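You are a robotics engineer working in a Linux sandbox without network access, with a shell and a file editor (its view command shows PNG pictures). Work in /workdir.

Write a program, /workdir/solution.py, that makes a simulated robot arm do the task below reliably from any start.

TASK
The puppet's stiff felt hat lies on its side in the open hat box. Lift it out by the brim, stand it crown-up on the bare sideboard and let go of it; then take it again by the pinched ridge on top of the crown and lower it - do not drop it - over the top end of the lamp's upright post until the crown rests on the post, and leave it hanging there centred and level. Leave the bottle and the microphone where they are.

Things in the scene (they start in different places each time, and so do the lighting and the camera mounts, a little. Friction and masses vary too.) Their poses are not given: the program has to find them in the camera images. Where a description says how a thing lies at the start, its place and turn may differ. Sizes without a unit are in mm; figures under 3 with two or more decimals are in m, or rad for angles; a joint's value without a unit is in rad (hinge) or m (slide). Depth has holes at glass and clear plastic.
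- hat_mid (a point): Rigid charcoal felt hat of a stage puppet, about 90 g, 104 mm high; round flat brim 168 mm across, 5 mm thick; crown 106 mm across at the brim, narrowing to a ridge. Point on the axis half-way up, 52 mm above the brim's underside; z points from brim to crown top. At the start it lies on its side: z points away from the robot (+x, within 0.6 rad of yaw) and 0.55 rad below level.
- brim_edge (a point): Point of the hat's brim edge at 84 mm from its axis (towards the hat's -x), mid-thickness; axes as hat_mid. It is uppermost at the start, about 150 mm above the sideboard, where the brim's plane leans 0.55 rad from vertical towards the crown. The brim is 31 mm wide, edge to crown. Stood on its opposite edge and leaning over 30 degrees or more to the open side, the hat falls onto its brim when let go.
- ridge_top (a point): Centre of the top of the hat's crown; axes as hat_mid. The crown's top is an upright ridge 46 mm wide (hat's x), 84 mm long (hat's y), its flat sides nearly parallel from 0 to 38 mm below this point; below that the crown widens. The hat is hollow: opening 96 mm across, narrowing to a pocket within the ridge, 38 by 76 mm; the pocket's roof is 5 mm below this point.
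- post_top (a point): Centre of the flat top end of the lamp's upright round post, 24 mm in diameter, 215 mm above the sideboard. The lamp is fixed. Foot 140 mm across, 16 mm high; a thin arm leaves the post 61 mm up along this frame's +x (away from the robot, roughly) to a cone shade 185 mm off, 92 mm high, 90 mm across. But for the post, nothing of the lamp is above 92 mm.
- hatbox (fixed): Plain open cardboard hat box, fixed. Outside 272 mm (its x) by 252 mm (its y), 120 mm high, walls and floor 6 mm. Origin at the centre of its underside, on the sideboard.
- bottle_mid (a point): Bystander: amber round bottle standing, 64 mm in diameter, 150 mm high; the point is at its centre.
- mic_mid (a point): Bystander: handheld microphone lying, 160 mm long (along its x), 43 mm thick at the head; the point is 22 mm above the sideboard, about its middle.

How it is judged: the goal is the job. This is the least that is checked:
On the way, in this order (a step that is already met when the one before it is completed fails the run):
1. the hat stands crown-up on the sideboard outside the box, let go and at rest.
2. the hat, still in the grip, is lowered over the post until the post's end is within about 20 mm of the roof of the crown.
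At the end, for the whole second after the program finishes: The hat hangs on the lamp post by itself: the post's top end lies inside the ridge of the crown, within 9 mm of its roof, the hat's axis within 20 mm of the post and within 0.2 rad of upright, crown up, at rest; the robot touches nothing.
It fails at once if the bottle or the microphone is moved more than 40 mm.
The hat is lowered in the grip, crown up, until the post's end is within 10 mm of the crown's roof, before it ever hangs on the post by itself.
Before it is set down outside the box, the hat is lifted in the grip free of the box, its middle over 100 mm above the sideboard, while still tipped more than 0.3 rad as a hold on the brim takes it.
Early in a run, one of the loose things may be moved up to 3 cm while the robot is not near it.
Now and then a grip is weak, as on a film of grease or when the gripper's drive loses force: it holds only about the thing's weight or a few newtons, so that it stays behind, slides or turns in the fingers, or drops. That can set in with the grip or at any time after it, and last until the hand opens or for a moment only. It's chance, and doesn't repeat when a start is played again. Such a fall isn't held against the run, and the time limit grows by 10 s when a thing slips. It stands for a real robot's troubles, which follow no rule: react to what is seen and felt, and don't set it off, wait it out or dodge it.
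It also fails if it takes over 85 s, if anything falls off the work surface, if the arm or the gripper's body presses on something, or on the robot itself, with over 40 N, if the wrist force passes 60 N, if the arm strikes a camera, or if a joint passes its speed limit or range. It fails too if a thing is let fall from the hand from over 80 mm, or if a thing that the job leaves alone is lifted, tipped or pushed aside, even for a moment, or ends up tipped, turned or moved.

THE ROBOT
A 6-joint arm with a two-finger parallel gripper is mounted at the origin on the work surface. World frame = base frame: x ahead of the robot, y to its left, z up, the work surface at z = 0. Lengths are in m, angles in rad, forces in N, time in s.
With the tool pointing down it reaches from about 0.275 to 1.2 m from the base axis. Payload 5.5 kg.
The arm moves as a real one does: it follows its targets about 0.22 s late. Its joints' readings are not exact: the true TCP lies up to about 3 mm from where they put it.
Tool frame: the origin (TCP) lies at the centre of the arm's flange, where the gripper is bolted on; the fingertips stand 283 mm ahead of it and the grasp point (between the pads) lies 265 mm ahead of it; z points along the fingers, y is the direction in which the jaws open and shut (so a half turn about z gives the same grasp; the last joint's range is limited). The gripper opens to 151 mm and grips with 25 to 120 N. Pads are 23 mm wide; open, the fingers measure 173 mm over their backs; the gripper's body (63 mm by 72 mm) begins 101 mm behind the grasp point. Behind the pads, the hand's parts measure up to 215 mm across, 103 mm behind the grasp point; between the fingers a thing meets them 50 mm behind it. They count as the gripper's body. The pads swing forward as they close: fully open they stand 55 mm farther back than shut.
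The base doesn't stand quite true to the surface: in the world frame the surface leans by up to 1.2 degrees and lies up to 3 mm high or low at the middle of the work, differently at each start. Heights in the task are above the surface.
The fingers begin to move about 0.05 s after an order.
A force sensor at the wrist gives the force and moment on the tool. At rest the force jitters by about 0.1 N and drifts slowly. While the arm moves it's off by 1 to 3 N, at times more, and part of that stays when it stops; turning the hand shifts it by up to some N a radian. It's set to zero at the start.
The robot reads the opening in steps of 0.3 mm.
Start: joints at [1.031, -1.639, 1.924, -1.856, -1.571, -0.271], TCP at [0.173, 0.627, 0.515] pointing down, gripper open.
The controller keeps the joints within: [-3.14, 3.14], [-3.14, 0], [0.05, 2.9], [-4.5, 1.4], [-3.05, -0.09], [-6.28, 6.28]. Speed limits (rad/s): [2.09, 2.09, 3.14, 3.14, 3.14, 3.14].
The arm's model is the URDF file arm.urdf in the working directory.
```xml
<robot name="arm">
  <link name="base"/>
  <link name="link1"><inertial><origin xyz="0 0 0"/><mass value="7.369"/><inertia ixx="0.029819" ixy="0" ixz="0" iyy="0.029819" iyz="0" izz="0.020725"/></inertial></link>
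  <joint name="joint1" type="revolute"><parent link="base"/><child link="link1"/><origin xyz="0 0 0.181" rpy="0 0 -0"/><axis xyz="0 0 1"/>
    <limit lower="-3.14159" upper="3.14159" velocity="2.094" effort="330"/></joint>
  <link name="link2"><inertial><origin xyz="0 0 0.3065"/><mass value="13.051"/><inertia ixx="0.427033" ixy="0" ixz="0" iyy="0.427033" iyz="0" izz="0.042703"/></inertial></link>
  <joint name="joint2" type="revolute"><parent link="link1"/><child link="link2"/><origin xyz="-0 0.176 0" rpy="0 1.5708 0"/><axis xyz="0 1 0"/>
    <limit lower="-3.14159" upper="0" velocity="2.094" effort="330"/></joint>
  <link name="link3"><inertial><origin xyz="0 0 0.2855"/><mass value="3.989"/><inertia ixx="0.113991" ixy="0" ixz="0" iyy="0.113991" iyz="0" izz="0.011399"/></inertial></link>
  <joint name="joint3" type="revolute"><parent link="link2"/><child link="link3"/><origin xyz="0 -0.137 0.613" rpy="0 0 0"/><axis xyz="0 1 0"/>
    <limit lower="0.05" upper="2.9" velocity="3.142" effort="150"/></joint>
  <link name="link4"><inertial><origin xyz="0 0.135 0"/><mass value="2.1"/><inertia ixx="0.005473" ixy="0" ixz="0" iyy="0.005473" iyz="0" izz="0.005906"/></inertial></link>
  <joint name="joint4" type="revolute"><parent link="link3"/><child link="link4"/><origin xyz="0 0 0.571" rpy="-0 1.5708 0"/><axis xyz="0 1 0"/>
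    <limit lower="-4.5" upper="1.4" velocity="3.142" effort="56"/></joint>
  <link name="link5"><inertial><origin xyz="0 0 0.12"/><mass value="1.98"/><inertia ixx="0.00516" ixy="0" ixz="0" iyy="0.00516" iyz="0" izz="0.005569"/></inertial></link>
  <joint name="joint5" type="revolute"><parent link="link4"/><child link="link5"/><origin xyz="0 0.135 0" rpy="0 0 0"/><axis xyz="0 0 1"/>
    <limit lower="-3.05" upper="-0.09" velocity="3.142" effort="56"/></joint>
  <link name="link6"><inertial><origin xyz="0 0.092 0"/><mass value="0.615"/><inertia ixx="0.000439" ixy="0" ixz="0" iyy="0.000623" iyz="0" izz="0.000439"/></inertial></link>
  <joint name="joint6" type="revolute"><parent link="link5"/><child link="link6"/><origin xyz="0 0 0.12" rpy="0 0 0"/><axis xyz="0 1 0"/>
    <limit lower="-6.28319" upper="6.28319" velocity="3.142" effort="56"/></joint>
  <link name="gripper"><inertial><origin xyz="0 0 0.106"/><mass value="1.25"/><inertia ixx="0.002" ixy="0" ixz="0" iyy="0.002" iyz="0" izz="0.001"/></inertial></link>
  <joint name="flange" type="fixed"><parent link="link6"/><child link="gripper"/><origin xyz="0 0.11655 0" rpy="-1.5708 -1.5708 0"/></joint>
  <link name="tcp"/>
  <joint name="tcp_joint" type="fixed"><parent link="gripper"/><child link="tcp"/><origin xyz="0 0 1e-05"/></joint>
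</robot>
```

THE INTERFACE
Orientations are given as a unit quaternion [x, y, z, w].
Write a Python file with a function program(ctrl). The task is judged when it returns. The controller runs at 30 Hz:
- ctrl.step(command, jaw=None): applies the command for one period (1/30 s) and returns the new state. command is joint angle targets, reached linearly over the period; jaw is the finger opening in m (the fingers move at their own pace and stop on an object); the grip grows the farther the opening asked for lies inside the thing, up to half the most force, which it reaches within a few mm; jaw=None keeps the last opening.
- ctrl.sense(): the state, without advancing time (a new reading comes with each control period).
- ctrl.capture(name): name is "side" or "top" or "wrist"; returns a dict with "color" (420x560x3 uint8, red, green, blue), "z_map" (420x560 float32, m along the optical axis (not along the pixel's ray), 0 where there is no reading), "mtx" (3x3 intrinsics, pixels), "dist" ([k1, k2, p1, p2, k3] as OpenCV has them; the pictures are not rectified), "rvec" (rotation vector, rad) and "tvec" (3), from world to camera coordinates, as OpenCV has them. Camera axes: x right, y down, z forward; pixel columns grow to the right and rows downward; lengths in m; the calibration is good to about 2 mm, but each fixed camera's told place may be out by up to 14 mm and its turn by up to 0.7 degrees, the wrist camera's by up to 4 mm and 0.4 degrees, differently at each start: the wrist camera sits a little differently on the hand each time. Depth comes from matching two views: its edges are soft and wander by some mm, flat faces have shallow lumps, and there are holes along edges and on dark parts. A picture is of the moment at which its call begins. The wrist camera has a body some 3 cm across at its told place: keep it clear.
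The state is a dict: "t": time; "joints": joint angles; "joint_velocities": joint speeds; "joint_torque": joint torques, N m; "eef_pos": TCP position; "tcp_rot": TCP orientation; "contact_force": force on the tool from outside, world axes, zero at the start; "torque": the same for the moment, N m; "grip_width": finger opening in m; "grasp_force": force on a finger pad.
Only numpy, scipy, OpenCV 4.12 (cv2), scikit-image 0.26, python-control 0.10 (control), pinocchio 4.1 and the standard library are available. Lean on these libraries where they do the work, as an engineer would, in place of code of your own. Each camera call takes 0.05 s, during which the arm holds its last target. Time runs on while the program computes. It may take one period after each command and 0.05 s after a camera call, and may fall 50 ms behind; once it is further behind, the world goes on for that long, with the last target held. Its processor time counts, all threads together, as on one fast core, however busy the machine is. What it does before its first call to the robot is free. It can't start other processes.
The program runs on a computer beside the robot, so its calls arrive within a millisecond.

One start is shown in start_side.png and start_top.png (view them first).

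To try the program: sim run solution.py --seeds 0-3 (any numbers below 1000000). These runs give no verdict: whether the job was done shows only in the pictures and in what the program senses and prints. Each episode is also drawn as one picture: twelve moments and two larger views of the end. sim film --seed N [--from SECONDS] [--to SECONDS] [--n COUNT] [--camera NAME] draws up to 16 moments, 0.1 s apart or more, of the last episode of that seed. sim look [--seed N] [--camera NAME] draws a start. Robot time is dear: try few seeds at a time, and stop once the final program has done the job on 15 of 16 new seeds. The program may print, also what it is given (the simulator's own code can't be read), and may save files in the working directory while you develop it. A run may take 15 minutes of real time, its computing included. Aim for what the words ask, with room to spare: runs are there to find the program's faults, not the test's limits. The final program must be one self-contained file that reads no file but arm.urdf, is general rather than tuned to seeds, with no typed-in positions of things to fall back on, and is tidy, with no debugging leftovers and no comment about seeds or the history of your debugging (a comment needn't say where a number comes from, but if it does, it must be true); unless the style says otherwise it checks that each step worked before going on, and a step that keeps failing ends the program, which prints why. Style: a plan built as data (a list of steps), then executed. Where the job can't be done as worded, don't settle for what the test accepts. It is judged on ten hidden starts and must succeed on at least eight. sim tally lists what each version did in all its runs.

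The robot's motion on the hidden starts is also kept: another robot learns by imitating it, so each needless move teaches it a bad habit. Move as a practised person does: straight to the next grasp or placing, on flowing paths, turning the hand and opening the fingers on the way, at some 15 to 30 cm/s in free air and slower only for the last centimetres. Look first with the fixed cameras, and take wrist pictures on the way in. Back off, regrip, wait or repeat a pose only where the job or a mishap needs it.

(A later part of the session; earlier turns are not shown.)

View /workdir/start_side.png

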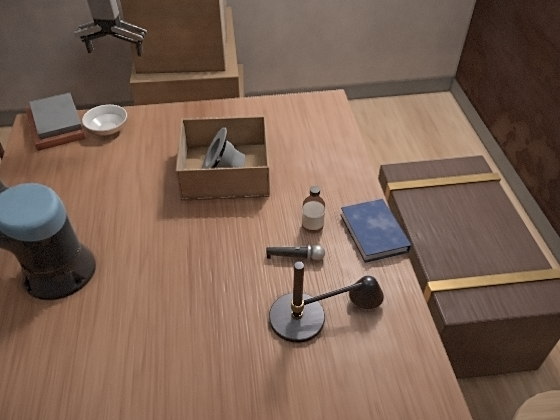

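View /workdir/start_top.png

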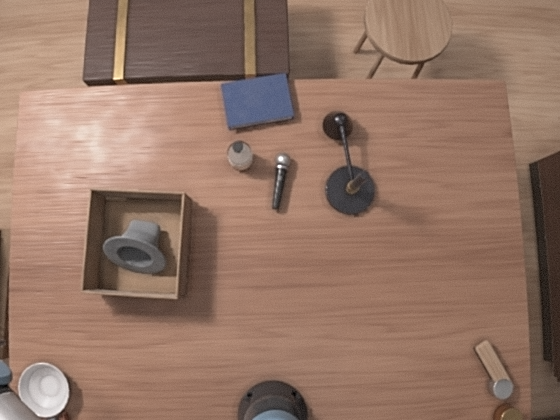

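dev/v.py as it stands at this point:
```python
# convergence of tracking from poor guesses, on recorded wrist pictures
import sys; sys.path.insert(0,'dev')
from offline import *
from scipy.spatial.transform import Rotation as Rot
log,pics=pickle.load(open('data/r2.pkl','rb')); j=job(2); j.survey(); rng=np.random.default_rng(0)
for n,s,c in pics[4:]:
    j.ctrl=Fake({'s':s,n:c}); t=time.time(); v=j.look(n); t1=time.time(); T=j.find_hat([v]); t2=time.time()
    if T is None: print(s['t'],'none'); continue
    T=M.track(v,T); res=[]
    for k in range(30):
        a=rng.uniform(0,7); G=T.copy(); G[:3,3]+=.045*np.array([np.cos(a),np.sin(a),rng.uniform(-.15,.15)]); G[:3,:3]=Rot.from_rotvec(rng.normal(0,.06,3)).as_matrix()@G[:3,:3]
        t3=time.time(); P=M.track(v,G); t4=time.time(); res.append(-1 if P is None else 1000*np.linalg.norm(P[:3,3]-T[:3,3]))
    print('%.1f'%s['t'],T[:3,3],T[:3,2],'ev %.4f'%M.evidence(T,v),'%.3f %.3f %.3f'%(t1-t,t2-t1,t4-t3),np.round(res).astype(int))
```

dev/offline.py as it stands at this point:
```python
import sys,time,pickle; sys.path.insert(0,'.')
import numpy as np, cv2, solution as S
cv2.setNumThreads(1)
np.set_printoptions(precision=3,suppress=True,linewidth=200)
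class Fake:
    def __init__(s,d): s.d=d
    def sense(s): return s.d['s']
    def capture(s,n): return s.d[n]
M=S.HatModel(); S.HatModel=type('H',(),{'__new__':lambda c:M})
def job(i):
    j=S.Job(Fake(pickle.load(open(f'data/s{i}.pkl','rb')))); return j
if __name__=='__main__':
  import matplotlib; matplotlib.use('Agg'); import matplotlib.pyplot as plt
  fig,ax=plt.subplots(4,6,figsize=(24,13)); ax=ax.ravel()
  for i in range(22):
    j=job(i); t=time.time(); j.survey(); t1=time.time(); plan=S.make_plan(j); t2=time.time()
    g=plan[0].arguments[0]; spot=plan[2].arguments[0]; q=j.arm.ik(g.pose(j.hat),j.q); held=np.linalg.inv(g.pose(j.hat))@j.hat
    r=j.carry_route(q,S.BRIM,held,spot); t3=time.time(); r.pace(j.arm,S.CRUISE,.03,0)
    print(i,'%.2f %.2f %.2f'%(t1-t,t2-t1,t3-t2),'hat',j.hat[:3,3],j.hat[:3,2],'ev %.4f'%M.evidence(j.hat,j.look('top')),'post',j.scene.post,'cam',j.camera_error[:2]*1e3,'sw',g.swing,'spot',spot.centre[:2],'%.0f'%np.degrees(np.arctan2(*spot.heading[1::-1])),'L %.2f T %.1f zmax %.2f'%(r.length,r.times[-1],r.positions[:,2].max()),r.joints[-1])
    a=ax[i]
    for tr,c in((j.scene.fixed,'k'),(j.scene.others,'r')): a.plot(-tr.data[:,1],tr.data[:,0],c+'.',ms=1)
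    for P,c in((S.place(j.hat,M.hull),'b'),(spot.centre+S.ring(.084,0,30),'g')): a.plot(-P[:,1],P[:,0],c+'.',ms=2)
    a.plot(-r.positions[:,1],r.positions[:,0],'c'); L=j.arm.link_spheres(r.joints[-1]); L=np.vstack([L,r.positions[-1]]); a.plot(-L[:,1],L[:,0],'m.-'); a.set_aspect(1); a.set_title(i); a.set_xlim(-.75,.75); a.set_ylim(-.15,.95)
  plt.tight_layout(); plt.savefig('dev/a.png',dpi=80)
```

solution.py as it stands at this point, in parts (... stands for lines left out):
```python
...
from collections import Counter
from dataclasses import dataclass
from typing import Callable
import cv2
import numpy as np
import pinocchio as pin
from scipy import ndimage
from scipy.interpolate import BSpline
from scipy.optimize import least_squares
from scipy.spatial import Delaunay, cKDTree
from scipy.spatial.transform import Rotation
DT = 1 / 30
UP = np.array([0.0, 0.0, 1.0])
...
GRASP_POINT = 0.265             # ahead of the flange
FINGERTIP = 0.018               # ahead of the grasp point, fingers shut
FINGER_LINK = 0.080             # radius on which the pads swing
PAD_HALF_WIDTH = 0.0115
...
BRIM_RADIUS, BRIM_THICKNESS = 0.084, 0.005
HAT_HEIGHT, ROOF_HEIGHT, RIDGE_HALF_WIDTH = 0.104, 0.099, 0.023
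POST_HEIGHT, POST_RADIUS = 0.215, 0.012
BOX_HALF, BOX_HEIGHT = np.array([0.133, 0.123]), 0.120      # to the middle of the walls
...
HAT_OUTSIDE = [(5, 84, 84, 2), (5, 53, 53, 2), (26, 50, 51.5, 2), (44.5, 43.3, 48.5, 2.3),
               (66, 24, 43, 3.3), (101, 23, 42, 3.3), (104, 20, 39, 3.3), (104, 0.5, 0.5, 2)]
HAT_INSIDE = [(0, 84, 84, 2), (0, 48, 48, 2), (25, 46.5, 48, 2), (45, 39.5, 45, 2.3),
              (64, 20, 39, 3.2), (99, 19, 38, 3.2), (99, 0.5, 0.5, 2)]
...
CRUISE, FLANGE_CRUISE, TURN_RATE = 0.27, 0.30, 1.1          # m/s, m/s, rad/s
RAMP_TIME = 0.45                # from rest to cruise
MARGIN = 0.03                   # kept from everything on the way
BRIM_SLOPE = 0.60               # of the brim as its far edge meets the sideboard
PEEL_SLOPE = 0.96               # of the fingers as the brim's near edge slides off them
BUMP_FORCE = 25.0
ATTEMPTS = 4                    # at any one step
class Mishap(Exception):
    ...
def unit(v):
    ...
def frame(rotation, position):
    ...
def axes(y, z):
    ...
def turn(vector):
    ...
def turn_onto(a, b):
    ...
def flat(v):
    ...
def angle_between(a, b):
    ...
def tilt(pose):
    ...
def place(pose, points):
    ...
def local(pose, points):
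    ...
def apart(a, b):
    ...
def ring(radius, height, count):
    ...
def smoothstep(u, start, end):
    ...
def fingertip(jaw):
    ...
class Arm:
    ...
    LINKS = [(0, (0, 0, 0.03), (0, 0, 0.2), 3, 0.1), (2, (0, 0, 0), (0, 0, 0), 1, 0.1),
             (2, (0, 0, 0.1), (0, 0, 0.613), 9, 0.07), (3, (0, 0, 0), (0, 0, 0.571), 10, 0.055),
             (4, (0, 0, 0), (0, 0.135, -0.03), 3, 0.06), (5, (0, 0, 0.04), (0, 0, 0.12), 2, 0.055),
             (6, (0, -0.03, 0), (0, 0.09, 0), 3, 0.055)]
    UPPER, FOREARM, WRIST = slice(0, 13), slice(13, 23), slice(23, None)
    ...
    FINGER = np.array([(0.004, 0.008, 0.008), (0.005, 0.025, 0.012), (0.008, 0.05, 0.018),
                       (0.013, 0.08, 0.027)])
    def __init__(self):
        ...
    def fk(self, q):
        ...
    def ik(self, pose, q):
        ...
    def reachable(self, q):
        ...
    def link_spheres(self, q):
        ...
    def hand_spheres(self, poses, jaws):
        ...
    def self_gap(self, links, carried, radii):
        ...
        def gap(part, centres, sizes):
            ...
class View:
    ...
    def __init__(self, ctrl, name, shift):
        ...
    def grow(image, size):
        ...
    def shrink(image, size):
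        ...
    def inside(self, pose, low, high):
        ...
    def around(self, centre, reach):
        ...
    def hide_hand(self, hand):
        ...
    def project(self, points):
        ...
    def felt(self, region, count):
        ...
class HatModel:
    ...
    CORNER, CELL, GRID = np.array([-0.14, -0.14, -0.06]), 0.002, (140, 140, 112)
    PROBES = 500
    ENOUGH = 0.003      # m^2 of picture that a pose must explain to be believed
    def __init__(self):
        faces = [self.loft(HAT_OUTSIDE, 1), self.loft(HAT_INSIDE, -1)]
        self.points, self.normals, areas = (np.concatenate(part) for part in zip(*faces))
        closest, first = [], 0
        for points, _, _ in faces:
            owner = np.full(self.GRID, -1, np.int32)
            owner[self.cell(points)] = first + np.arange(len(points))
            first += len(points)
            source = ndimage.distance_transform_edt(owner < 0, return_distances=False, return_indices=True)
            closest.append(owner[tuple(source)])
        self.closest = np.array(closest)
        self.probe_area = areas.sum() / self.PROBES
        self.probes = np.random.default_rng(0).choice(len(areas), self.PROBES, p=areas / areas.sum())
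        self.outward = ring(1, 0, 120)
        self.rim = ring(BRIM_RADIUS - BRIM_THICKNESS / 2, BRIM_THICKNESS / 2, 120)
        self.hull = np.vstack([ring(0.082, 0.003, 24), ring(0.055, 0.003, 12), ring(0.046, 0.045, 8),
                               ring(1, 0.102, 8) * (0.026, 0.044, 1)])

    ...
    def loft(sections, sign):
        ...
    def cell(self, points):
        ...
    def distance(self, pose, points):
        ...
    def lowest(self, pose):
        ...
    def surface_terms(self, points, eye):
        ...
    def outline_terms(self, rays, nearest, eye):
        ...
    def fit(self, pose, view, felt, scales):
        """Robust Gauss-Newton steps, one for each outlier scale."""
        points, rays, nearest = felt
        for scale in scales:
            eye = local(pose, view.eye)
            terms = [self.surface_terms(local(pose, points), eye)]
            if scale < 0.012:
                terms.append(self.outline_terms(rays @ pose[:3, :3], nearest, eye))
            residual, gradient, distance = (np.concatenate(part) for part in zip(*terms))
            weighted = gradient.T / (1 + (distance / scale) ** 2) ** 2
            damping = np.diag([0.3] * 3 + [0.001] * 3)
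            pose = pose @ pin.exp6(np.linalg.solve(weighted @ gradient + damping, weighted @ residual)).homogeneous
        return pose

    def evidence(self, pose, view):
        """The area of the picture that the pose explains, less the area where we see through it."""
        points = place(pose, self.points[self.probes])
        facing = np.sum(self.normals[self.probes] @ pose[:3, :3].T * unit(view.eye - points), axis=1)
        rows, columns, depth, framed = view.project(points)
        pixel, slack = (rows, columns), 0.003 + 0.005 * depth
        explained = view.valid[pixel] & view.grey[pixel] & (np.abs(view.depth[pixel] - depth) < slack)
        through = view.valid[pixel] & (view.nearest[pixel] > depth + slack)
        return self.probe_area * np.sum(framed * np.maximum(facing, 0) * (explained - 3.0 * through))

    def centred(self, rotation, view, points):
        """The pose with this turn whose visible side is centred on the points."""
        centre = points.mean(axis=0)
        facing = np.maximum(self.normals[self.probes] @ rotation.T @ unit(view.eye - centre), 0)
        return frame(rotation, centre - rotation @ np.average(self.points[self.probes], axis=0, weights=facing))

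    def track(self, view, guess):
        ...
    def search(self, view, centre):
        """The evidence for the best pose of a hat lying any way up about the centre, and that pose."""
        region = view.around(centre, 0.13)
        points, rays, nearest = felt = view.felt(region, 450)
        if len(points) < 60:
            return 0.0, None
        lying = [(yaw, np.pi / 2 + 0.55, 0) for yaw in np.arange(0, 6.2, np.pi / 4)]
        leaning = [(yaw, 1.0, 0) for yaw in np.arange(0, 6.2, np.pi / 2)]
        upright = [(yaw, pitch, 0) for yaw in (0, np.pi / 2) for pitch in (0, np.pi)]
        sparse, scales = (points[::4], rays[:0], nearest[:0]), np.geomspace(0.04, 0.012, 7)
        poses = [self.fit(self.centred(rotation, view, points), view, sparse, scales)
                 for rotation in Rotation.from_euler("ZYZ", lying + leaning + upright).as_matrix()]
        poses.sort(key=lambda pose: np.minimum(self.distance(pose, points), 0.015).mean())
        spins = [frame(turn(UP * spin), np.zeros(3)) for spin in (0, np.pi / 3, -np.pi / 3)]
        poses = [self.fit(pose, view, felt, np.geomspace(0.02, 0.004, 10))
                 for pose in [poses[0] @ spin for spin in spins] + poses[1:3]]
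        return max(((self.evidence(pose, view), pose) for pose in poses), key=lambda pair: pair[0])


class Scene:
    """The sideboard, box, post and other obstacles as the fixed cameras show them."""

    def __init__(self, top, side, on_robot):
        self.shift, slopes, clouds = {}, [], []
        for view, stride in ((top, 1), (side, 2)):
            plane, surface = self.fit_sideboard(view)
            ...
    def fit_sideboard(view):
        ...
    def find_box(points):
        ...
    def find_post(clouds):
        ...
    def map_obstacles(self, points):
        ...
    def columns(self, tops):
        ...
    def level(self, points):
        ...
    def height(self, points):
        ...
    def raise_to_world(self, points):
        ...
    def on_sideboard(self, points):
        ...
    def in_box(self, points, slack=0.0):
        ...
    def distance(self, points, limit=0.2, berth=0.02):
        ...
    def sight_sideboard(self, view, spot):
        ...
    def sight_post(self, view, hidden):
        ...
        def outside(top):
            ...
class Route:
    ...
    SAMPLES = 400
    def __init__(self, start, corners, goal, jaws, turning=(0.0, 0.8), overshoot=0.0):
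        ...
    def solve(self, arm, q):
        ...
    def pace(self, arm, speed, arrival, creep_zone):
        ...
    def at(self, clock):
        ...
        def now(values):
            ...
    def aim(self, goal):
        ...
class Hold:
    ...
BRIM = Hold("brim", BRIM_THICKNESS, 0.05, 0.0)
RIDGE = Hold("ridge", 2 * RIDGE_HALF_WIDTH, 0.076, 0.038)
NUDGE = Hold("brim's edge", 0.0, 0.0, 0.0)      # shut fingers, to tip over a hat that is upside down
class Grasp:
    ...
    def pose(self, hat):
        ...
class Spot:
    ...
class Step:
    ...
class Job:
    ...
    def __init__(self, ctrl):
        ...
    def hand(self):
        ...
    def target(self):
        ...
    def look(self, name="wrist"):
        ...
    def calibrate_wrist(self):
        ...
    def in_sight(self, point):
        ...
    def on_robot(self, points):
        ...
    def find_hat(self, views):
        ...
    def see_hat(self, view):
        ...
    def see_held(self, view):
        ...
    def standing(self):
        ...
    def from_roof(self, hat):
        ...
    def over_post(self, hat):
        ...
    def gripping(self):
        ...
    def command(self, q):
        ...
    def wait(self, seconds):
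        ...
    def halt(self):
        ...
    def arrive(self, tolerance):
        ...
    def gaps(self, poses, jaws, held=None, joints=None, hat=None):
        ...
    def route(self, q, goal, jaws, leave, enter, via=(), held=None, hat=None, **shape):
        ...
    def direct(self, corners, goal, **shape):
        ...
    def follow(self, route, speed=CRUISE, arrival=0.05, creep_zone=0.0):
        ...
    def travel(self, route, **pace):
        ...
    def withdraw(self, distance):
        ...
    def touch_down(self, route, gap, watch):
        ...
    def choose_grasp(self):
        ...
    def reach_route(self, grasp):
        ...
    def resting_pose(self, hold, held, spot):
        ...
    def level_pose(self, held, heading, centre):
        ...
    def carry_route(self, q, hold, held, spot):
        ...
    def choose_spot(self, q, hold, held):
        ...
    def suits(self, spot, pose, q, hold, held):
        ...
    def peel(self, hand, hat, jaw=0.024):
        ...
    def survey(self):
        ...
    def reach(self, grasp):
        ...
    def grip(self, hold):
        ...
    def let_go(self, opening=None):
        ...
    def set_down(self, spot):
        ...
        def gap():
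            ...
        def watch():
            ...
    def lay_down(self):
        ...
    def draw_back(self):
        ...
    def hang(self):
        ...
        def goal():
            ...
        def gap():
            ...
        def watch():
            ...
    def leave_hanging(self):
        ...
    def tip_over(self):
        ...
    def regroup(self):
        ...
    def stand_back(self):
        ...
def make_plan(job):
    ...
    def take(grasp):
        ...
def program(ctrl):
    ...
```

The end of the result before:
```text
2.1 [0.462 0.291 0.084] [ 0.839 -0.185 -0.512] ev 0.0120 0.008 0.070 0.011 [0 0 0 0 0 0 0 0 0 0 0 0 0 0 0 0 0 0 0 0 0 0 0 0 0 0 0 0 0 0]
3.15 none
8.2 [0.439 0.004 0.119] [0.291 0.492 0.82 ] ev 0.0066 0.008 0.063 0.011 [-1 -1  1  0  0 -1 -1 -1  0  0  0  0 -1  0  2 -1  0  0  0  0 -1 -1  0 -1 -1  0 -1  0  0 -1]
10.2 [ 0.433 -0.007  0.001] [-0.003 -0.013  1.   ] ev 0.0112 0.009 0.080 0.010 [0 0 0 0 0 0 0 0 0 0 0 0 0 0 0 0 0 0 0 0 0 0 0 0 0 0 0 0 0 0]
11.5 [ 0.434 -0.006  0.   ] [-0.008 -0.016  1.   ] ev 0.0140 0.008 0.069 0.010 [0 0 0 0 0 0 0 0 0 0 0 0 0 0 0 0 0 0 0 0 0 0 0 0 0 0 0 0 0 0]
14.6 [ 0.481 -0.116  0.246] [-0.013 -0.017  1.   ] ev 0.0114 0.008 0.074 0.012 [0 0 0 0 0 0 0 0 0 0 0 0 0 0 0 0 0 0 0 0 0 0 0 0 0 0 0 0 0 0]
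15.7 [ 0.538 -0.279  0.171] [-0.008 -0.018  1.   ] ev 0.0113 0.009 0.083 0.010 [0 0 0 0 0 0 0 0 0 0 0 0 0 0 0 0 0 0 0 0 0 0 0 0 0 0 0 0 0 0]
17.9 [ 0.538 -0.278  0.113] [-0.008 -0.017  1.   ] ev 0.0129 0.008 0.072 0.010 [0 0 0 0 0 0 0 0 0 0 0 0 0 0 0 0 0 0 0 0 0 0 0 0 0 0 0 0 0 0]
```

```bash
cd /workdir; cat > dev/v.py <<'E'
import sys; sys.path.insert(0,'dev')
from offline import *
log,pics=pickle.load(open('data/r2.pkl','rb')); j=job(2); j.survey(); T0=j.hat
n,s,c=pics[5]; j.ctrl=Fake({'s':s,n:c}); v=j.look(n); T=M.track(v,T0); print(T,M.evidence(T,v))
of=M.fit; os_=M.search
def fit(p,v,f,sc):
    r=of(p,v,f,sc); print(len(sc),len(f[0]),p[:3,2],'->',r[:3,3],r[:3,2],'%.4f %.4f'%(np.minimum(M.distance(r,f[0]),.015).mean(),M.evidence(r,v))); return r
M.fit=fit
M.search=lambda v,c:(print('centre',c),os_(v,c))[1]
print(j.find_hat([v]))
E
OMP_NUM_THREADS=1 python3 dev/v.py
```

```text
[[-0.515  0.208  0.831  0.464]
 [ 0.117  0.978 -0.172  0.291]
 [-0.849  0.008 -0.528  0.084]
 [ 0.     0.     0.     1.   ]] 0.007545149761240368
centre [0.524 0.289 0.086]
7 109 [ 0.853  0.    -0.523] -> [0.456 0.295 0.079] [ 0.955 -0.295 -0.033] 0.0046 -0.0242
7 109 [ 0.603  0.603 -0.523] -> [0.456 0.294 0.078] [ 0.966 -0.258 -0.029] 0.0046 -0.0250
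7 109 [ 0.     0.853 -0.523] -> [0.554 0.235 0.111] [-0.089  0.949 -0.302] 0.0046 -0.0299
7 109 [-0.603  0.603 -0.523] -> [0.564 0.279 0.11 ] [-0.309  0.873 -0.378] 0.0049 -0.0463
7 109 [-0.853  0.    -0.523] -> [0.569 0.273 0.113] [-0.832  0.203 -0.516] 0.0073 -0.0405
7 109 [-0.603 -0.603 -0.523] -> [0.561 0.323 0.113] [-0.284 -0.91  -0.302] 0.0048 -0.0443
7 109 [-0.    -0.853 -0.523] -> [0.563 0.301 0.115] [-0.091 -0.762 -0.641] 0.0046 -0.0512
7 109 [ 0.603 -0.603 -0.523] -> [0.452 0.295 0.084] [ 0.958 -0.268 -0.097] 0.0048 -0.0232
7 109 [0.841 0.    0.54 ] -> [0.455 0.297 0.08 ] [ 0.938 -0.338 -0.071] 0.0046 -0.0220
7 109 [0.    0.841 0.54 ] -> [0.484 0.269 0.05 ] [0.429 0.755 0.496] 0.0058 -0.0276
7 109 [-0.841  0.     0.54 ] -> [0.594 0.269 0.09 ] [-0.984  0.177 -0.025] 0.0059 -0.0406
7 109 [-0.    -0.841  0.54 ] -> [0.491 0.3   0.044] [-0.025 -0.574  0.819] 0.0046 -0.0129
7 109 [0. 0. 1.] -> [0.518 0.288 0.01 ] [-0.247 -0.069  0.967] 0.0035 -0.0114
7 109 [ 0.  0. -1.] -> [0.547 0.291 0.152] [-0.039 -0.149 -0.988] 0.0053 -0.0518
7 109 [0. 0. 1.] -> [0.48  0.282 0.046] [0.71  0.24  0.662] 0.0065 -0.0310
7 109 [ 0.  0. -1.] -> [0.564 0.251 0.123] [-0.537  0.569 -0.623] 0.0062 -0.0358
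10 433 [-0.247 -0.069  0.967] -> [0.515 0.283 0.012] [-0.237  0.045  0.97 ] 0.0031 -0.0115
10 433 [-0.247 -0.069  0.967] -> [0.516 0.282 0.012] [-0.247  0.085  0.965] 0.0032 -0.0107
10 433 [-0.247 -0.069  0.967] -> [0.514 0.285 0.013] [-0.24  -0.023  0.971] 0.0032 -0.0133
10 433 [-0.025 -0.574  0.819] -> [0.484 0.293 0.05 ] [-0.083 -0.157  0.984] 0.0029 -0.0225
10 433 [-0.089  0.949 -0.302] -> [0.562 0.244 0.111] [-0.224  0.927 -0.301] 0.0041 -0.0336
None
```

```bash
cd /workdir; python3 - <<'E'
s=open('solution.py').read()
def rep(a,b):
    global s
    assert s.count(a)==1,(s.count(a),a); s=s.replace(a,b)
def between(a,b,new):
    global s
    i=s.index(a); k=s.index(b,i); s=s[:i]+new+s[k:]
rep("damping = np.diag([0.3] * 3 + [0.001] * 3)","damping = np.diag([0.3] * 3 + [80 * scale ** 2] * 3)        # shift first, turn later")
between('        centre = points.mean(axis=0)\n        facing','    def track','''        centre, probes = points.mean(axis=0), self.points[self.probes]
        sight = rotation.T @ unit(view.eye - centre)
        # A probe behind the brim's plane shows only through the opening or past the edge.
        crossing = np.linalg.norm((probes - np.outer(probes[:, 2] / min(sight[2], -0.01), sight))[:, :2], axis=1)
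        inner = self.probes >= self.first_inner
        shows = np.where(inner, (sight[2] < 0) & ((crossing < 0.048) | (probes[:, 2] == 0)), crossing > BRIM_RADIUS)
        shows |= ~inner & (sight[2] >= 0)
        facing = np.maximum(self.normals[self.probes] @ sight, 0) * shows
        return frame(rotation, centre - rotation @ np.average(probes, axis=0, weights=facing))

''')
rep("        closest, first = [], 0\n","        self.first_inner = len(faces[0][0])\n        closest, first = [], 0\n")
between('        lying = [(yaw','class Scene','''        lying = [(yaw, np.pi / 2 + 0.55, 0) for yaw in np.arange(10) * np.pi / 5]
        leaning = [(yaw, 0.9, 0) for yaw in np.arange(6) * np.pi / 3]
        upright = [(yaw, pitch, 0) for yaw in (0, np.pi / 2) for pitch in (0, np.pi)]
        sparse = points[::4], rays[::4], nearest[::4]
        poses = [self.fit(self.centred(rotation, view, points), view, sparse, np.geomspace(0.03, 0.008, 7))
                 for rotation in Rotation.from_euler("ZYZ", lying + leaning + upright).as_matrix()]
        poses.sort(key=lambda pose: -self.evidence(pose, view, slack=0.008))
        spins = [frame(turn(UP * spin), np.zeros(3)) for spin in (0, np.pi / 3, -np.pi / 3)]
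        poses = [self.fit(pose, view, felt, np.geomspace(0.015, 0.003, 12))
                 for pose in [poses[0] @ spin for spin in spins] + poses[1:3]]
        return max(((self.evidence(pose, view), pose) for pose in poses), key=lambda pair: pair[0])


''')
rep("def evidence(self, pose, view):","def evidence(self, pose, view, slack=0.003):")
rep("(rows, columns), 0.003 + 0.005 * depth","(rows, columns), slack + 0.005 * depth")
open('solution.py','w').write(s)
E
cat > dev/fake.py <<'E'
"""Kinematic stand-in with scripted drops, to exercise the recovery logic offline."""
import sys,io,contextlib,traceback; sys.path.insert(0,'dev')
from offline import *
from scipy.spatial.transform import Rotation as Rot
from solution import UP,frame,place,local,unit,turn
class World:
    def __init__(w,i,script):
        w.d=pickle.load(open(f'data/s{i}.pkl','rb')); j=job(i); j.survey(); w.j=j; w.arm=j.arm; w.sc=j.scene; w.rng=np.random.default_rng(i*7+script[2])
        w.hat=w.rest('side',j.hat[:3,3],np.arctan2(j.hat[1,2],j.hat[0,2])); w.post=j.scene.post+[.008,-.01,0]
        w.q=j.q.copy(); w.v=np.zeros(6); w.u=w.q.copy(); w.t=0; w.jaw=w.order=.1507; w.held=None; w.F=np.zeros(3); w.tau=np.zeros(3); w.script=script; w.n=0; w.force=0; w.worst=1; w.dist=0; w.ev=[]
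        a=S.ring(1,0,600); a=place(w.sc.box,a/np.abs(a[:,:2]/S.BOX_HALF).max(1,keepdims=True)); w.box=w.sc.raise_to_world((a[:,None]+np.outer(np.linspace(0,.12,60),UP)).reshape(-1,3))
        w.lamp=w.post+np.vstack([S.ring(.012,-z,60) for z in np.arange(0,.2,.001)]+[S.ring(r,0,60) for r in np.arange(0,.012,.001)]+[S.ring(r,-.199,300) for r in np.arange(0,.07,.0015)])
    def rest(w,kind,c,yaw):
        R=Rot.from_euler('ZY',[yaw,{'side':np.pi/2+.55,'up':0,'down':np.pi}[kind]]).as_matrix(); T=frame(R,c.copy())
        T[2,3]-=w.sc.height(place(T,M.points[::20])).min()-(.006 if w.sc.in_box(c) else 0); return T
    def sense(w):
        H=w.arm.fk(w.q); return dict(t=w.t,joints=w.q.copy(),eef_pos=H[:3,3]-.265*H[:3,2],contact_force=w.F,torque=w.tau,grip_width=w.jaw,grasp_force=w.force)
    def drop(w,kind):
        w.held=None; w.force=0
        if kind=='post': w.hat=frame(turn(UP*np.arctan2(w.hat[1,0],w.hat[0,0])),w.post-.099*UP); return
        if kind=='stay': w.hat=w.was; return
        for k in range(500):
            T=w.rest(kind,w.hat[:3,3]+np.r_[w.rng.normal(0,.04+k*.0005,2),0],w.rng.uniform(0,7)); P=place(T,M.points[::100])
            if w.sc.distance(P,.05,0).min()>.006 and M.distance(T,w.arm.hand_spheres(w.arm.fk(w.q)[None],w.jaw)[0]).min()>.04: break
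        w.hat=T; w.ev.append('%s%s'%(kind,'-box' if w.sc.in_box(T[:3,3]) else ''))
    def step(w,u,jaw=None):
        H0=w.arm.fk(w.q)
        for k in range(4): w.v+=(144*(w.u-w.q)-24*w.v)/120; w.q=w.q+w.v/120
        w.u=np.array(u); w.t+=1/30; H=w.arm.fk(w.q); w.dist+=np.linalg.norm(H[:3,3]-H0[:3,3]); w.F=np.zeros(3); w.tau=np.zeros(3)
        if jaw is not None: w.order=jaw
        new=w.jaw+np.clip(w.order-w.jaw,-.0053,.0053)
        if w.held is None:
            p=local(w.hat,H[:3,3]); ridge=abs(p[0])<.012 and abs(p[1])<.02 and .08<p[2]<.11; brim=abs(p[2])<.012 and .07<np.hypot(*p[:2])<.095 and abs(H[:3,1]@w.hat[:3,2])>.9
            wd=.0444 if ridge else .002
            if (ridge or brim) and new<wd<=w.jaw: w.held=np.linalg.inv(H)@w.hat; w.jaw=wd; w.force=45; w.n+=1; w.t0=w.t; w.was=w.hat; w.ev.append('R' if ridge else 'B')
            else: w.jaw=new
            if w.hat[2,2]<-.95 and w.jaw<.005 and p[2]>0 and np.hypot(*p[:2])<.11:
                o=H[:3,3]-w.hat[:3,3]; w.hat=w.rest('side',w.hat[:3,3]+.06*S.flat(o),np.arctan2(-o[1],-o[0])); w.ev.append('tipped'); w.grace=w.t+2
        else:
            w.hat=H@w.held; lo=M.lowest(w.hat); pen=-w.sc.height(lo); o=local(w.hat,w.post)
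            if pen>0: w.F=UP*pen*(600 if w.jaw<.01 else 12000); w.tau=np.cross(lo-w.sense()['eef_pos'],w.F)
            if np.hypot(*o[:2])<.03 and .099<o[2]<.12: w.F=UP*(o[2]-.099)*12000
            if w.order>w.jaw:
                w.held=None; w.force=0; w.jaw=new
                if np.hypot(*o[:2])<.01 and abs(o[2]-.099)<.004: w.ev.append('hung')
                elif abs(pen)<.004:
                    c=w.hat[:3,3] if w.jaw>.02 else lo-.084*S.flat(H[:3,2]); R=S.turn_onto(w.hat[:3,2],UP)@w.hat[:3,:3]; w.hat=w.rest('up',c,np.arctan2(R[1,0],R[0,0])); w.ev.append('stood'); w.grace=w.t+1.2
                else: w.ev.append('LETFALL'); w.drop('side')
            elif w.n==w.script[0] and w.script[1]=='post':
                if np.hypot(*o[:2])<.01 and o[2]>.05: w.drop('post')
            elif w.n==w.script[0] and w.script[1]=='shift':
                if w.t-w.t0>1.5: w.t0=1e9; w.held=frame(turn(np.array([0,w.rng.uniform(-.5,.5),0])),[0,0,.012])@w.held
            elif w.n==w.script[0] and w.t-w.t0>w.script[3]: w.drop(w.script[1])
        g=(w.sc.distance(w.arm.hand_spheres(H[None],w.jaw)[0],.1,0)-w.arm.hand_radii).min()
        if w.held is None and w.t>getattr(w,'grace',0) and w.order>.03 and w.jaw>.048: g=min(g,(M.distance(w.hat,w.arm.hand_spheres(H[None],w.jaw)[0])-w.arm.hand_radii).min())
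        w.worst=min(w.worst,g); return w.sense()
    def capture(w,n):
        if w.t==0 and not getattr(w,'live',0): return w.d[n]
        c=dict(w.d[n]); H=w.arm.fk(w.q); K=np.array(c['mtx']); k1=c['dist'][0]; w.t+=.05
        if n=='wrist':
            C=H@w.arm.camera; c['rvec']=cv2.Rodrigues(C[:3,:3].T.copy())[0].ravel(); c['tvec']=-C[:3,:3].T@C[:3,3]; C[:3,3]-=H[:3,:3]@w.j.camera_error
        else:
            R=cv2.Rodrigues(np.array(c['rvec']))[0]; C=frame(R.T,-R.T@np.array(c['tvec'])+w.sc.shift[n])
        D=S.View.directions[n]@C[:3,:3].T; z=(-w.sc.height(C[:3,3])/np.minimum(D[...,2]-D[...,:2]@w.sc.slope,-1e-3)).astype(np.float32); z[z>3]=3; grey=np.zeros(z.shape,bool)
        def proj(P):
            p=local(C,P); p=p[p[:,2]>.03]; x=p[:,:2]/p[:,2:]; ok=(abs(x)<1).all(1); x,p=x[ok],p[ok]; x=x*(1+k1*(x**2).sum(1,keepdims=True)); return x*K[0,0]+K[:2,2],p[:,2]
        for P,g in((w.box,0),(w.lamp,1),(place(w.hat,M.points),1)):
            x,d=proj(P); x=np.rint(x).astype(int); ok=(x>=0).all(1)&(x<(560,420)).all(1); b=np.full(z.shape,9,np.float32); np.minimum.at(b,(x[ok,1],x[ok,0]),d[ok]); b=cv2.morphologyEx(b,cv2.MORPH_OPEN,np.ones((4,4) if n=='wrist' else (1,1),np.uint8)[:3,:3]); m=b<z; z[m]=b[m]; grey[m]=g
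        sp=np.vstack([w.arm.hand_spheres(H[None],w.jaw)[0],w.arm.link_spheres(w.q)]); rr=np.r_[w.arm.hand_radii,w.arm.radii]
        for p,r in list(zip(sp,rr))[:8 if n=='wrist' else 99]:
            x,d=proj(p[None])
            if len(d): m=cv2.circle(np.zeros(z.shape,np.uint8),tuple(x[0].astype(int)),int(r/d[0]*K[0,0]),1,-1)>0; m&=z>d[0]; z[m]=d[0]-r/2; grey[m]=1
        z+=(w.rng.normal(0,1,z.shape)*.0015*z).astype(np.float32); c['z_map']=z; c['color']=np.where(grey[...,None],np.uint8([110,110,112]),np.uint8([170,130,105])); return c
def run(i,script,verbose=False):
    w=World(i,script); buf=io.StringIO(); err=''
    with contextlib.redirect_stdout(buf):
        try: S.program(w)
        except Exception: err=traceback.format_exc()
    out=buf.getvalue(); ok='hangs on the post' in out
    print(i,script,'OK ' if ok else 'BAD','t %.0f way %.1f worst %.0f'%(w.t,w.dist,w.worst*1e3),w.ev,[l.split('failed to ')[1] for l in out.splitlines() if 'failed to ' in l][1:],err,flush=True)
    if verbose: print(out)
if __name__=='__main__':
    a,b=int(sys.argv[1]),int(sys.argv[2]); kinds=[(1,'stay',.6),(1,'side',1.),(1,'side',2.5),(1,'up',1.),(1,'up',2.5),(1,'down',1.),(1,'down',2.6),(1,'shift',0),(2,'stay',.6),(2,'side',1.9),(2,'up',1.9),(2,'down',1.5),(2,'post',0),(2,'shift',0),(0,'none',0)]
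    for k in range(a,b):
        n,kind,t=kinds[k%len(kinds)]; run(k%22,(n,kind,k,t),b-a==1)
E
OMP_NUM_THREADS=1 python3 dev/v.py | tail -9
export OMP_NUM_THREADS=1; time (for k in 0 1 2 3; do python3 dev/fake.py $((k*15)) $((k*15+15)) > dev/f$k.txt 2>&1 & done; wait); cat dev/f?.txt | cut -c1-400
```

```text
12 433 [ 0.834 -0.167 -0.526] -> [0.464 0.291 0.084] [ 0.833 -0.165 -0.528] 0.0014 0.0073
12 433 [ 0.834 -0.167 -0.526] -> [0.464 0.291 0.084] [ 0.832 -0.169 -0.528] 0.0014 0.0073
12 433 [ 0.834 -0.167 -0.526] -> [0.464 0.291 0.084] [ 0.833 -0.165 -0.528] 0.0014 0.0073
12 433 [ 0.825 -0.205 -0.527] -> [0.464 0.291 0.084] [ 0.833 -0.165 -0.528] 0.0014 0.0073
12 433 [ 0.831  0.188 -0.523] -> [0.464 0.291 0.084] [ 0.833 -0.165 -0.528] 0.0014 0.0073
[[-0.516  0.199  0.833  0.464]
 [ 0.112  0.98  -0.165  0.291]
 [-0.849  0.008 -0.528  0.084]
 [ 0.     0.     0.     1.   ]]
0 (1, 'stay', 0, 0.6) OK  t 45 way 4.5 worst -5 ['B', 'B', 'LETFALL', 'side', 'B', 'LETFALL', 'side', 'B', 'LETFALL', 'side', 'B', 'stood', 'R', 'hung'] ['stand the hat and let go: the hat does not stand crown-up', 'stand the hat and let go: the hat does not stand crown-up', 'stand the hat and let go: the hat does not stand crown-up'] 
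1 (1, 'side', 1, 1.0) OK  t 23 way 3.1 worst -8 ['B', 'side-box', 'B', 'stood', 'R', 'hung'] [] 
2 (1, 'side', 2, 2.5) OK  t 31 way 3.5 worst -9 ['B', 'side-box', 'B', 'LETFALL', 'side', 'B', 'stood', 'R', 'hung'] ['stand the hat and let go: the hat does not stand crown-up'] 
3 (1, 'up', 3, 1.0) BAD t 8 way 1.4 worst 16 ['B', 'up-box'] ['plan: there is no bare place to stand the hat', 'plan: there is no bare place to stand the hat', 'plan: there is no bare place to stand the hat', 'plan: there is no bare place to stand the hat'] 
4 (1, 'up', 4, 2.5) OK  t 15 way 1.9 worst -11 ['B', 'up', 'R', 'hung'] [] 
5 (1, 'down', 5, 1.0) OK  t 27 way 3.4 worst -7 ['B', 'down-box', 'tipped', 'B', 'stood', 'R', 'hung'] [] 
6 (1, 'down', 6, 2.6) OK  t 27 way 2.9 worst -10 ['B', 'down', 'tipped', 'B', 'stood', 'R', 'hung'] [] 
7 (1, 'shift', 7, 0) OK  t 19 way 2.6 worst -6 ['B', 'stood', 'R', 'hung'] [] 
8 (2, 'stay', 8, 0.6) OK  t 19 way 2.2 worst -8 ['B', 'stood', 'R', 'R', 'hung'] [] 
9 (2, 'side', 9, 1.9) OK  t 30 way 4.0 worst -7 ['B', 'stood', 'R', 'side', 'B', 'stood', 'R', 'hung'] [] 
10 (2, 'up', 10, 1.9) OK  t 22 way 2.8 worst -6 ['B', 'stood', 'R', 'up', 'R', 'hung'] [] 
11 (2, 'down', 11, 1.5) OK  t 50 way 5.0 worst -9 ['B', 'stood', 'R', 'down', 'tipped', 'B', 'LETFALL', 'side', 'B', 'LETFALL', 'side', 'B', 'stood', 'R', 'hung'] ['stand the hat and let go: the hat does not stand crown-up', 'stand the hat and let go: the hat does not stand crown-up'] 
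12 (2, 'post', 12, 0) OK  t 26 way 3.3 worst -10 ['B', 'LETFALL', 'side', 'B', 'stood', 'R', 'hung'] [] 
13 (2, 'shift', 13, 0) OK  t 19 way 2.6 worst -5 ['B', 'stood', 'R', 'hung'] [] 
14 (0, 'none', 14, 0) OK  t 18 way 2.5 worst -10 ['B', 'stood', 'R', 'hung'] [] 
15 (1, 'stay', 15, 0.6) OK  t 19 way 2.4 worst -5 ['B', 'B', 'stood', 'R', 'hung'] [] 
16 (1, 'side', 16, 1.0) OK  t 23 way 3.2 worst -9 ['B', 'side-box', 'B', 'stood', 'R', 'hung'] [] 
17 (1, 'side', 17, 2.5) OK  t 22 way 2.5 worst -7 ['B', 'side', 'B', 'stood', 'R', 'hung'] [] 
18 (1, 'up', 18, 1.0) BAD t 8 way 1.2 worst 16 ['B', 'up-box'] ['plan: there is no bare place to stand the hat', 'plan: there is no bare place to stand the hat', 'plan: there is no bare place to stand the hat', 'plan: there is no bare place to stand the hat'] 
19 (1, 'up', 19, 2.5) OK  t 16 way 2.3 worst -5 ['B', 'up', 'R', 'hung'] [] 
20 (1, 'down', 20, 1.0) OK  t 26 way 3.5 worst -6 ['B', 'down-box', 'tipped', 'B', 'stood', 'R', 'hung'] [] 
21 (1, 'down', 21, 2.6) OK  t 25 way 2.7 worst -5 ['B', 'down', 'tipped', 'B', 'stood', 'R', 'hung'] [] 
0 (1, 'shift', 22, 0) OK  t 17 way 2.2 worst -9 ['B', 'stood', 'R', 'hung'] [] 
1 (2, 'stay', 23, 0.6) OK  t 20 way 2.7 worst -8 ['B', 'stood', 'R', 'R', 'hung'] [] 
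2 (2, 'side', 24, 1.9) OK  t 38 way 3.7 worst -6 ['B', 'LETFALL', 'side', 'B', 'side', 'B', 'LETFALL', 'side', 'B', 'stood', 'R', 'hung'] ['carry the hat to the bare sideboard: the hat slipped from the fingers', 'stand the hat and let go: the hat does not stand crown-up'] 
3 (2, 'up', 25, 1.9) OK  t 24 way 3.4 worst -5 ['B', 'stood', 'R', 'up', 'R', 'hung'] [] 
4 (2, 'down', 26, 1.5) OK  t 39 way 4.1 worst -7 ['B', 'stood', 'R', 'down', 'tipped', 'B', 'LETFALL', 'side', 'B', 'stood', 'R', 'hung'] ['stand the hat and let go: the hat does not stand crown-up'] 
5 (2, 'post', 27, 0) OK  t 21 way 2.7 worst -8 ['B', 'stood', 'R', 'R', 'hung'] [] 
6 (2, 'shift', 28, 0) OK  t 17 way 2.2 worst -6 ['B', 'stood', 'R', 'hung'] [] 
7 (0, 'none', 29, 0) OK  t 18 way 2.6 worst -9 ['B', 'stood', 'R', 'hung'] [] 
8 (1, 'stay', 30, 0.6) OK  t 20 way 2.3 worst -7 ['B', 'B', 'stood', 'R', 'hung'] [] 
9 (1, 'side', 31, 1.0) OK  t 22 way 3.0 worst -8 ['B', 'side-box', 'B', 'stood', 'R', 'hung'] [] 
10 (1, 'side', 32, 2.5) BAD t 11 way 1.3 worst 16 ['B', 'side', 'B'] ['plan: there is no bare place to stand the hat', 'carry the hat to the bare sideboard: there is no clear way', 'plan: there is no bare place to stand the hat', 'plan: there is no bare place to stand the hat', 'plan: there is no bare place to stand the hat'] 
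11 (1, 'up', 33, 1.0) BAD t 6 way 0.8 worst 16 ['B', 'up-box'] ['plan: there is no bare place to stand the hat', 'plan: there is no bare place to stand the hat', 'plan: there is no bare place to stand the hat', 'plan: there is no bare place to stand the hat'] 
12 (1, 'up', 34, 2.5) OK  t 16 way 2.3 worst -7 ['B', 'up', 'R', 'hung'] [] 
13 (1, 'down', 35, 1.0) OK  t 27 way 3.3 worst -14 ['B', 'down-box', 'tipped', 'B', 'stood', 'R', 'hung'] [] 
14 (1, 'down', 36, 2.6) OK  t 36 way 3.9 worst -6 ['B', 'down', 'tipped', 'B', 'LETFALL', 'side', 'B', 'stood', 'R', 'hung'] ['stand the hat and let go: the hat does not stand crown-up'] 
15 (1, 'shift', 37, 0) OK  t 18 way 2.3 worst -6 ['B', 'stood', 'R', 'hung'] [] 
16 (2, 'stay', 38, 0.6) OK  t 30 way 3.5 worst -10 ['B', 'LETFALL', 'side', 'B', 'B', 'stood', 'R', 'hung'] ['carry the hat to the bare sideboard: the hat slipped from the fingers'] 
17 (2, 'side', 39, 1.9) OK  t 29 way 3.5 worst -10 ['B', 'stood', 'R', 'side', 'B', 'stood', 'R', 'hung'] [] 
18 (2, 'up', 40, 1.9) OK  t 22 way 3.1 worst -11 ['B', 'stood', 'R', 'up', 'R', 'hung'] [] 
19 (2, 'down', 41, 1.5) OK  t 43 way 4.8 worst -9 ['B', 'stood', 'R', 'down', 'tipped', 'B', 'LETFALL', 'side', 'B', 'stood', 'R', 'hung'] ['stand the hat and let go: the hat does not stand crown-up'] 
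20 (2, 'post', 42, 0) OK  t 20 way 2.7 worst -7 ['B', 'stood', 'R', 'R', 'hung'] [] 
21 (2, 'shift', 43, 0) OK  t 17 way 2.2 worst -5 ['B', 'stood', 'R', 'hung'] [] 
0 (0, 'none', 44, 0) OK  t 17 way 2.2 worst -8 ['B', 'stood', 'R', 'hung'] [] 
1 (1, 'stay', 45, 0.6) OK  t 21 way 2.8 worst -8 ['B', 'B', 'stood', 'R', 'hung'] [] 
2 (1, 'side', 46, 1.0) OK  t 20 way 2.5 worst -8 ['B', 'side-box', 'B', 'stood', 'R', 'hung'] [] 
3 (1, 'side', 47, 2.5) OK  t 31 way 3.6 worst -10 ['B', 'side', 'B', 'LETFALL', 'side', 'B', 'stood', 'R', 'hung'] ['stand the hat and let go: the hat does not stand crown-up'] 
4 (1, 'up', 48, 1.0) OK  t 19 way 2.4 worst -5 ['B', 'up-box', 'R', 'stood', 'R', 'hung'] [] 
5 (1, 'up', 49, 2.5) OK  t 15 way 2.3 worst -8 ['B', 'up', 'R', 'hung'] [] 
6 (1, 'down', 50, 1.0) OK  t 25 way 3.0 worst -9 ['B', 'down-box', 'tipped', 'B', 'stood', 'R', 'hung'] [] 
7 (1, 'down', 51, 2.6) OK  t 27 way 3.1 worst -8 ['B', 'down', 'tipped', 'B', 'stood', 'R', 'hung'] [] 
8 (1, 'shift', 52, 0) OK  t 17 way 2.1 worst -7 ['B', 'stood', 'R', 'hung'] [] 
9 (2, 'stay', 53, 0.6) OK  t 20 way 2.8 worst -8 ['B', 'stood', 'R', 'R', 'hung'] [] 
10 (2, 'side', 54, 1.9) OK  t 31 way 3.3 worst -8 ['B', 'LETFALL', 'side', 'B', 'side', 'B', 'stood', 'R', 'hung'] ['carry the hat to the bare sideboard: there is no clear way', 'carry the hat to the bare sideboard: the hat slipped from the fingers'] 
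11 (2, 'up', 55, 1.9) OK  t 21 way 2.7 worst -11 ['B', 'stood', 'R', 'up', 'R', 'hung'] [] 
12 (2, 'down', 56, 1.5) OK  t 34 way 3.8 worst -6 ['B', 'LETFALL', 'side', 'B', 'down', 'tipped', 'B', 'stood', 'R', 'hung'] ['carry the hat to the bare sideboard: the hat slipped from the fingers'] 
13 (2, 'post', 57, 0) OK  t 21 way 2.6 worst -7 ['B', 'stood', 'R', 'R', 'hung'] [] 
14 (2, 'shift', 58, 0) OK  t 18 way 2.5 worst -5 ['B', 'stood', 'R', 'hung'] [] 
15 (0, 'none', 59, 0) OK  t 25 way 3.0 worst -5 ['B', 'LETFALL', 'side', 'B', 'stood', 'R', 'hung'] [] 

real	19m28.019s
user	51m27.685s
sys	0m1.301s
```

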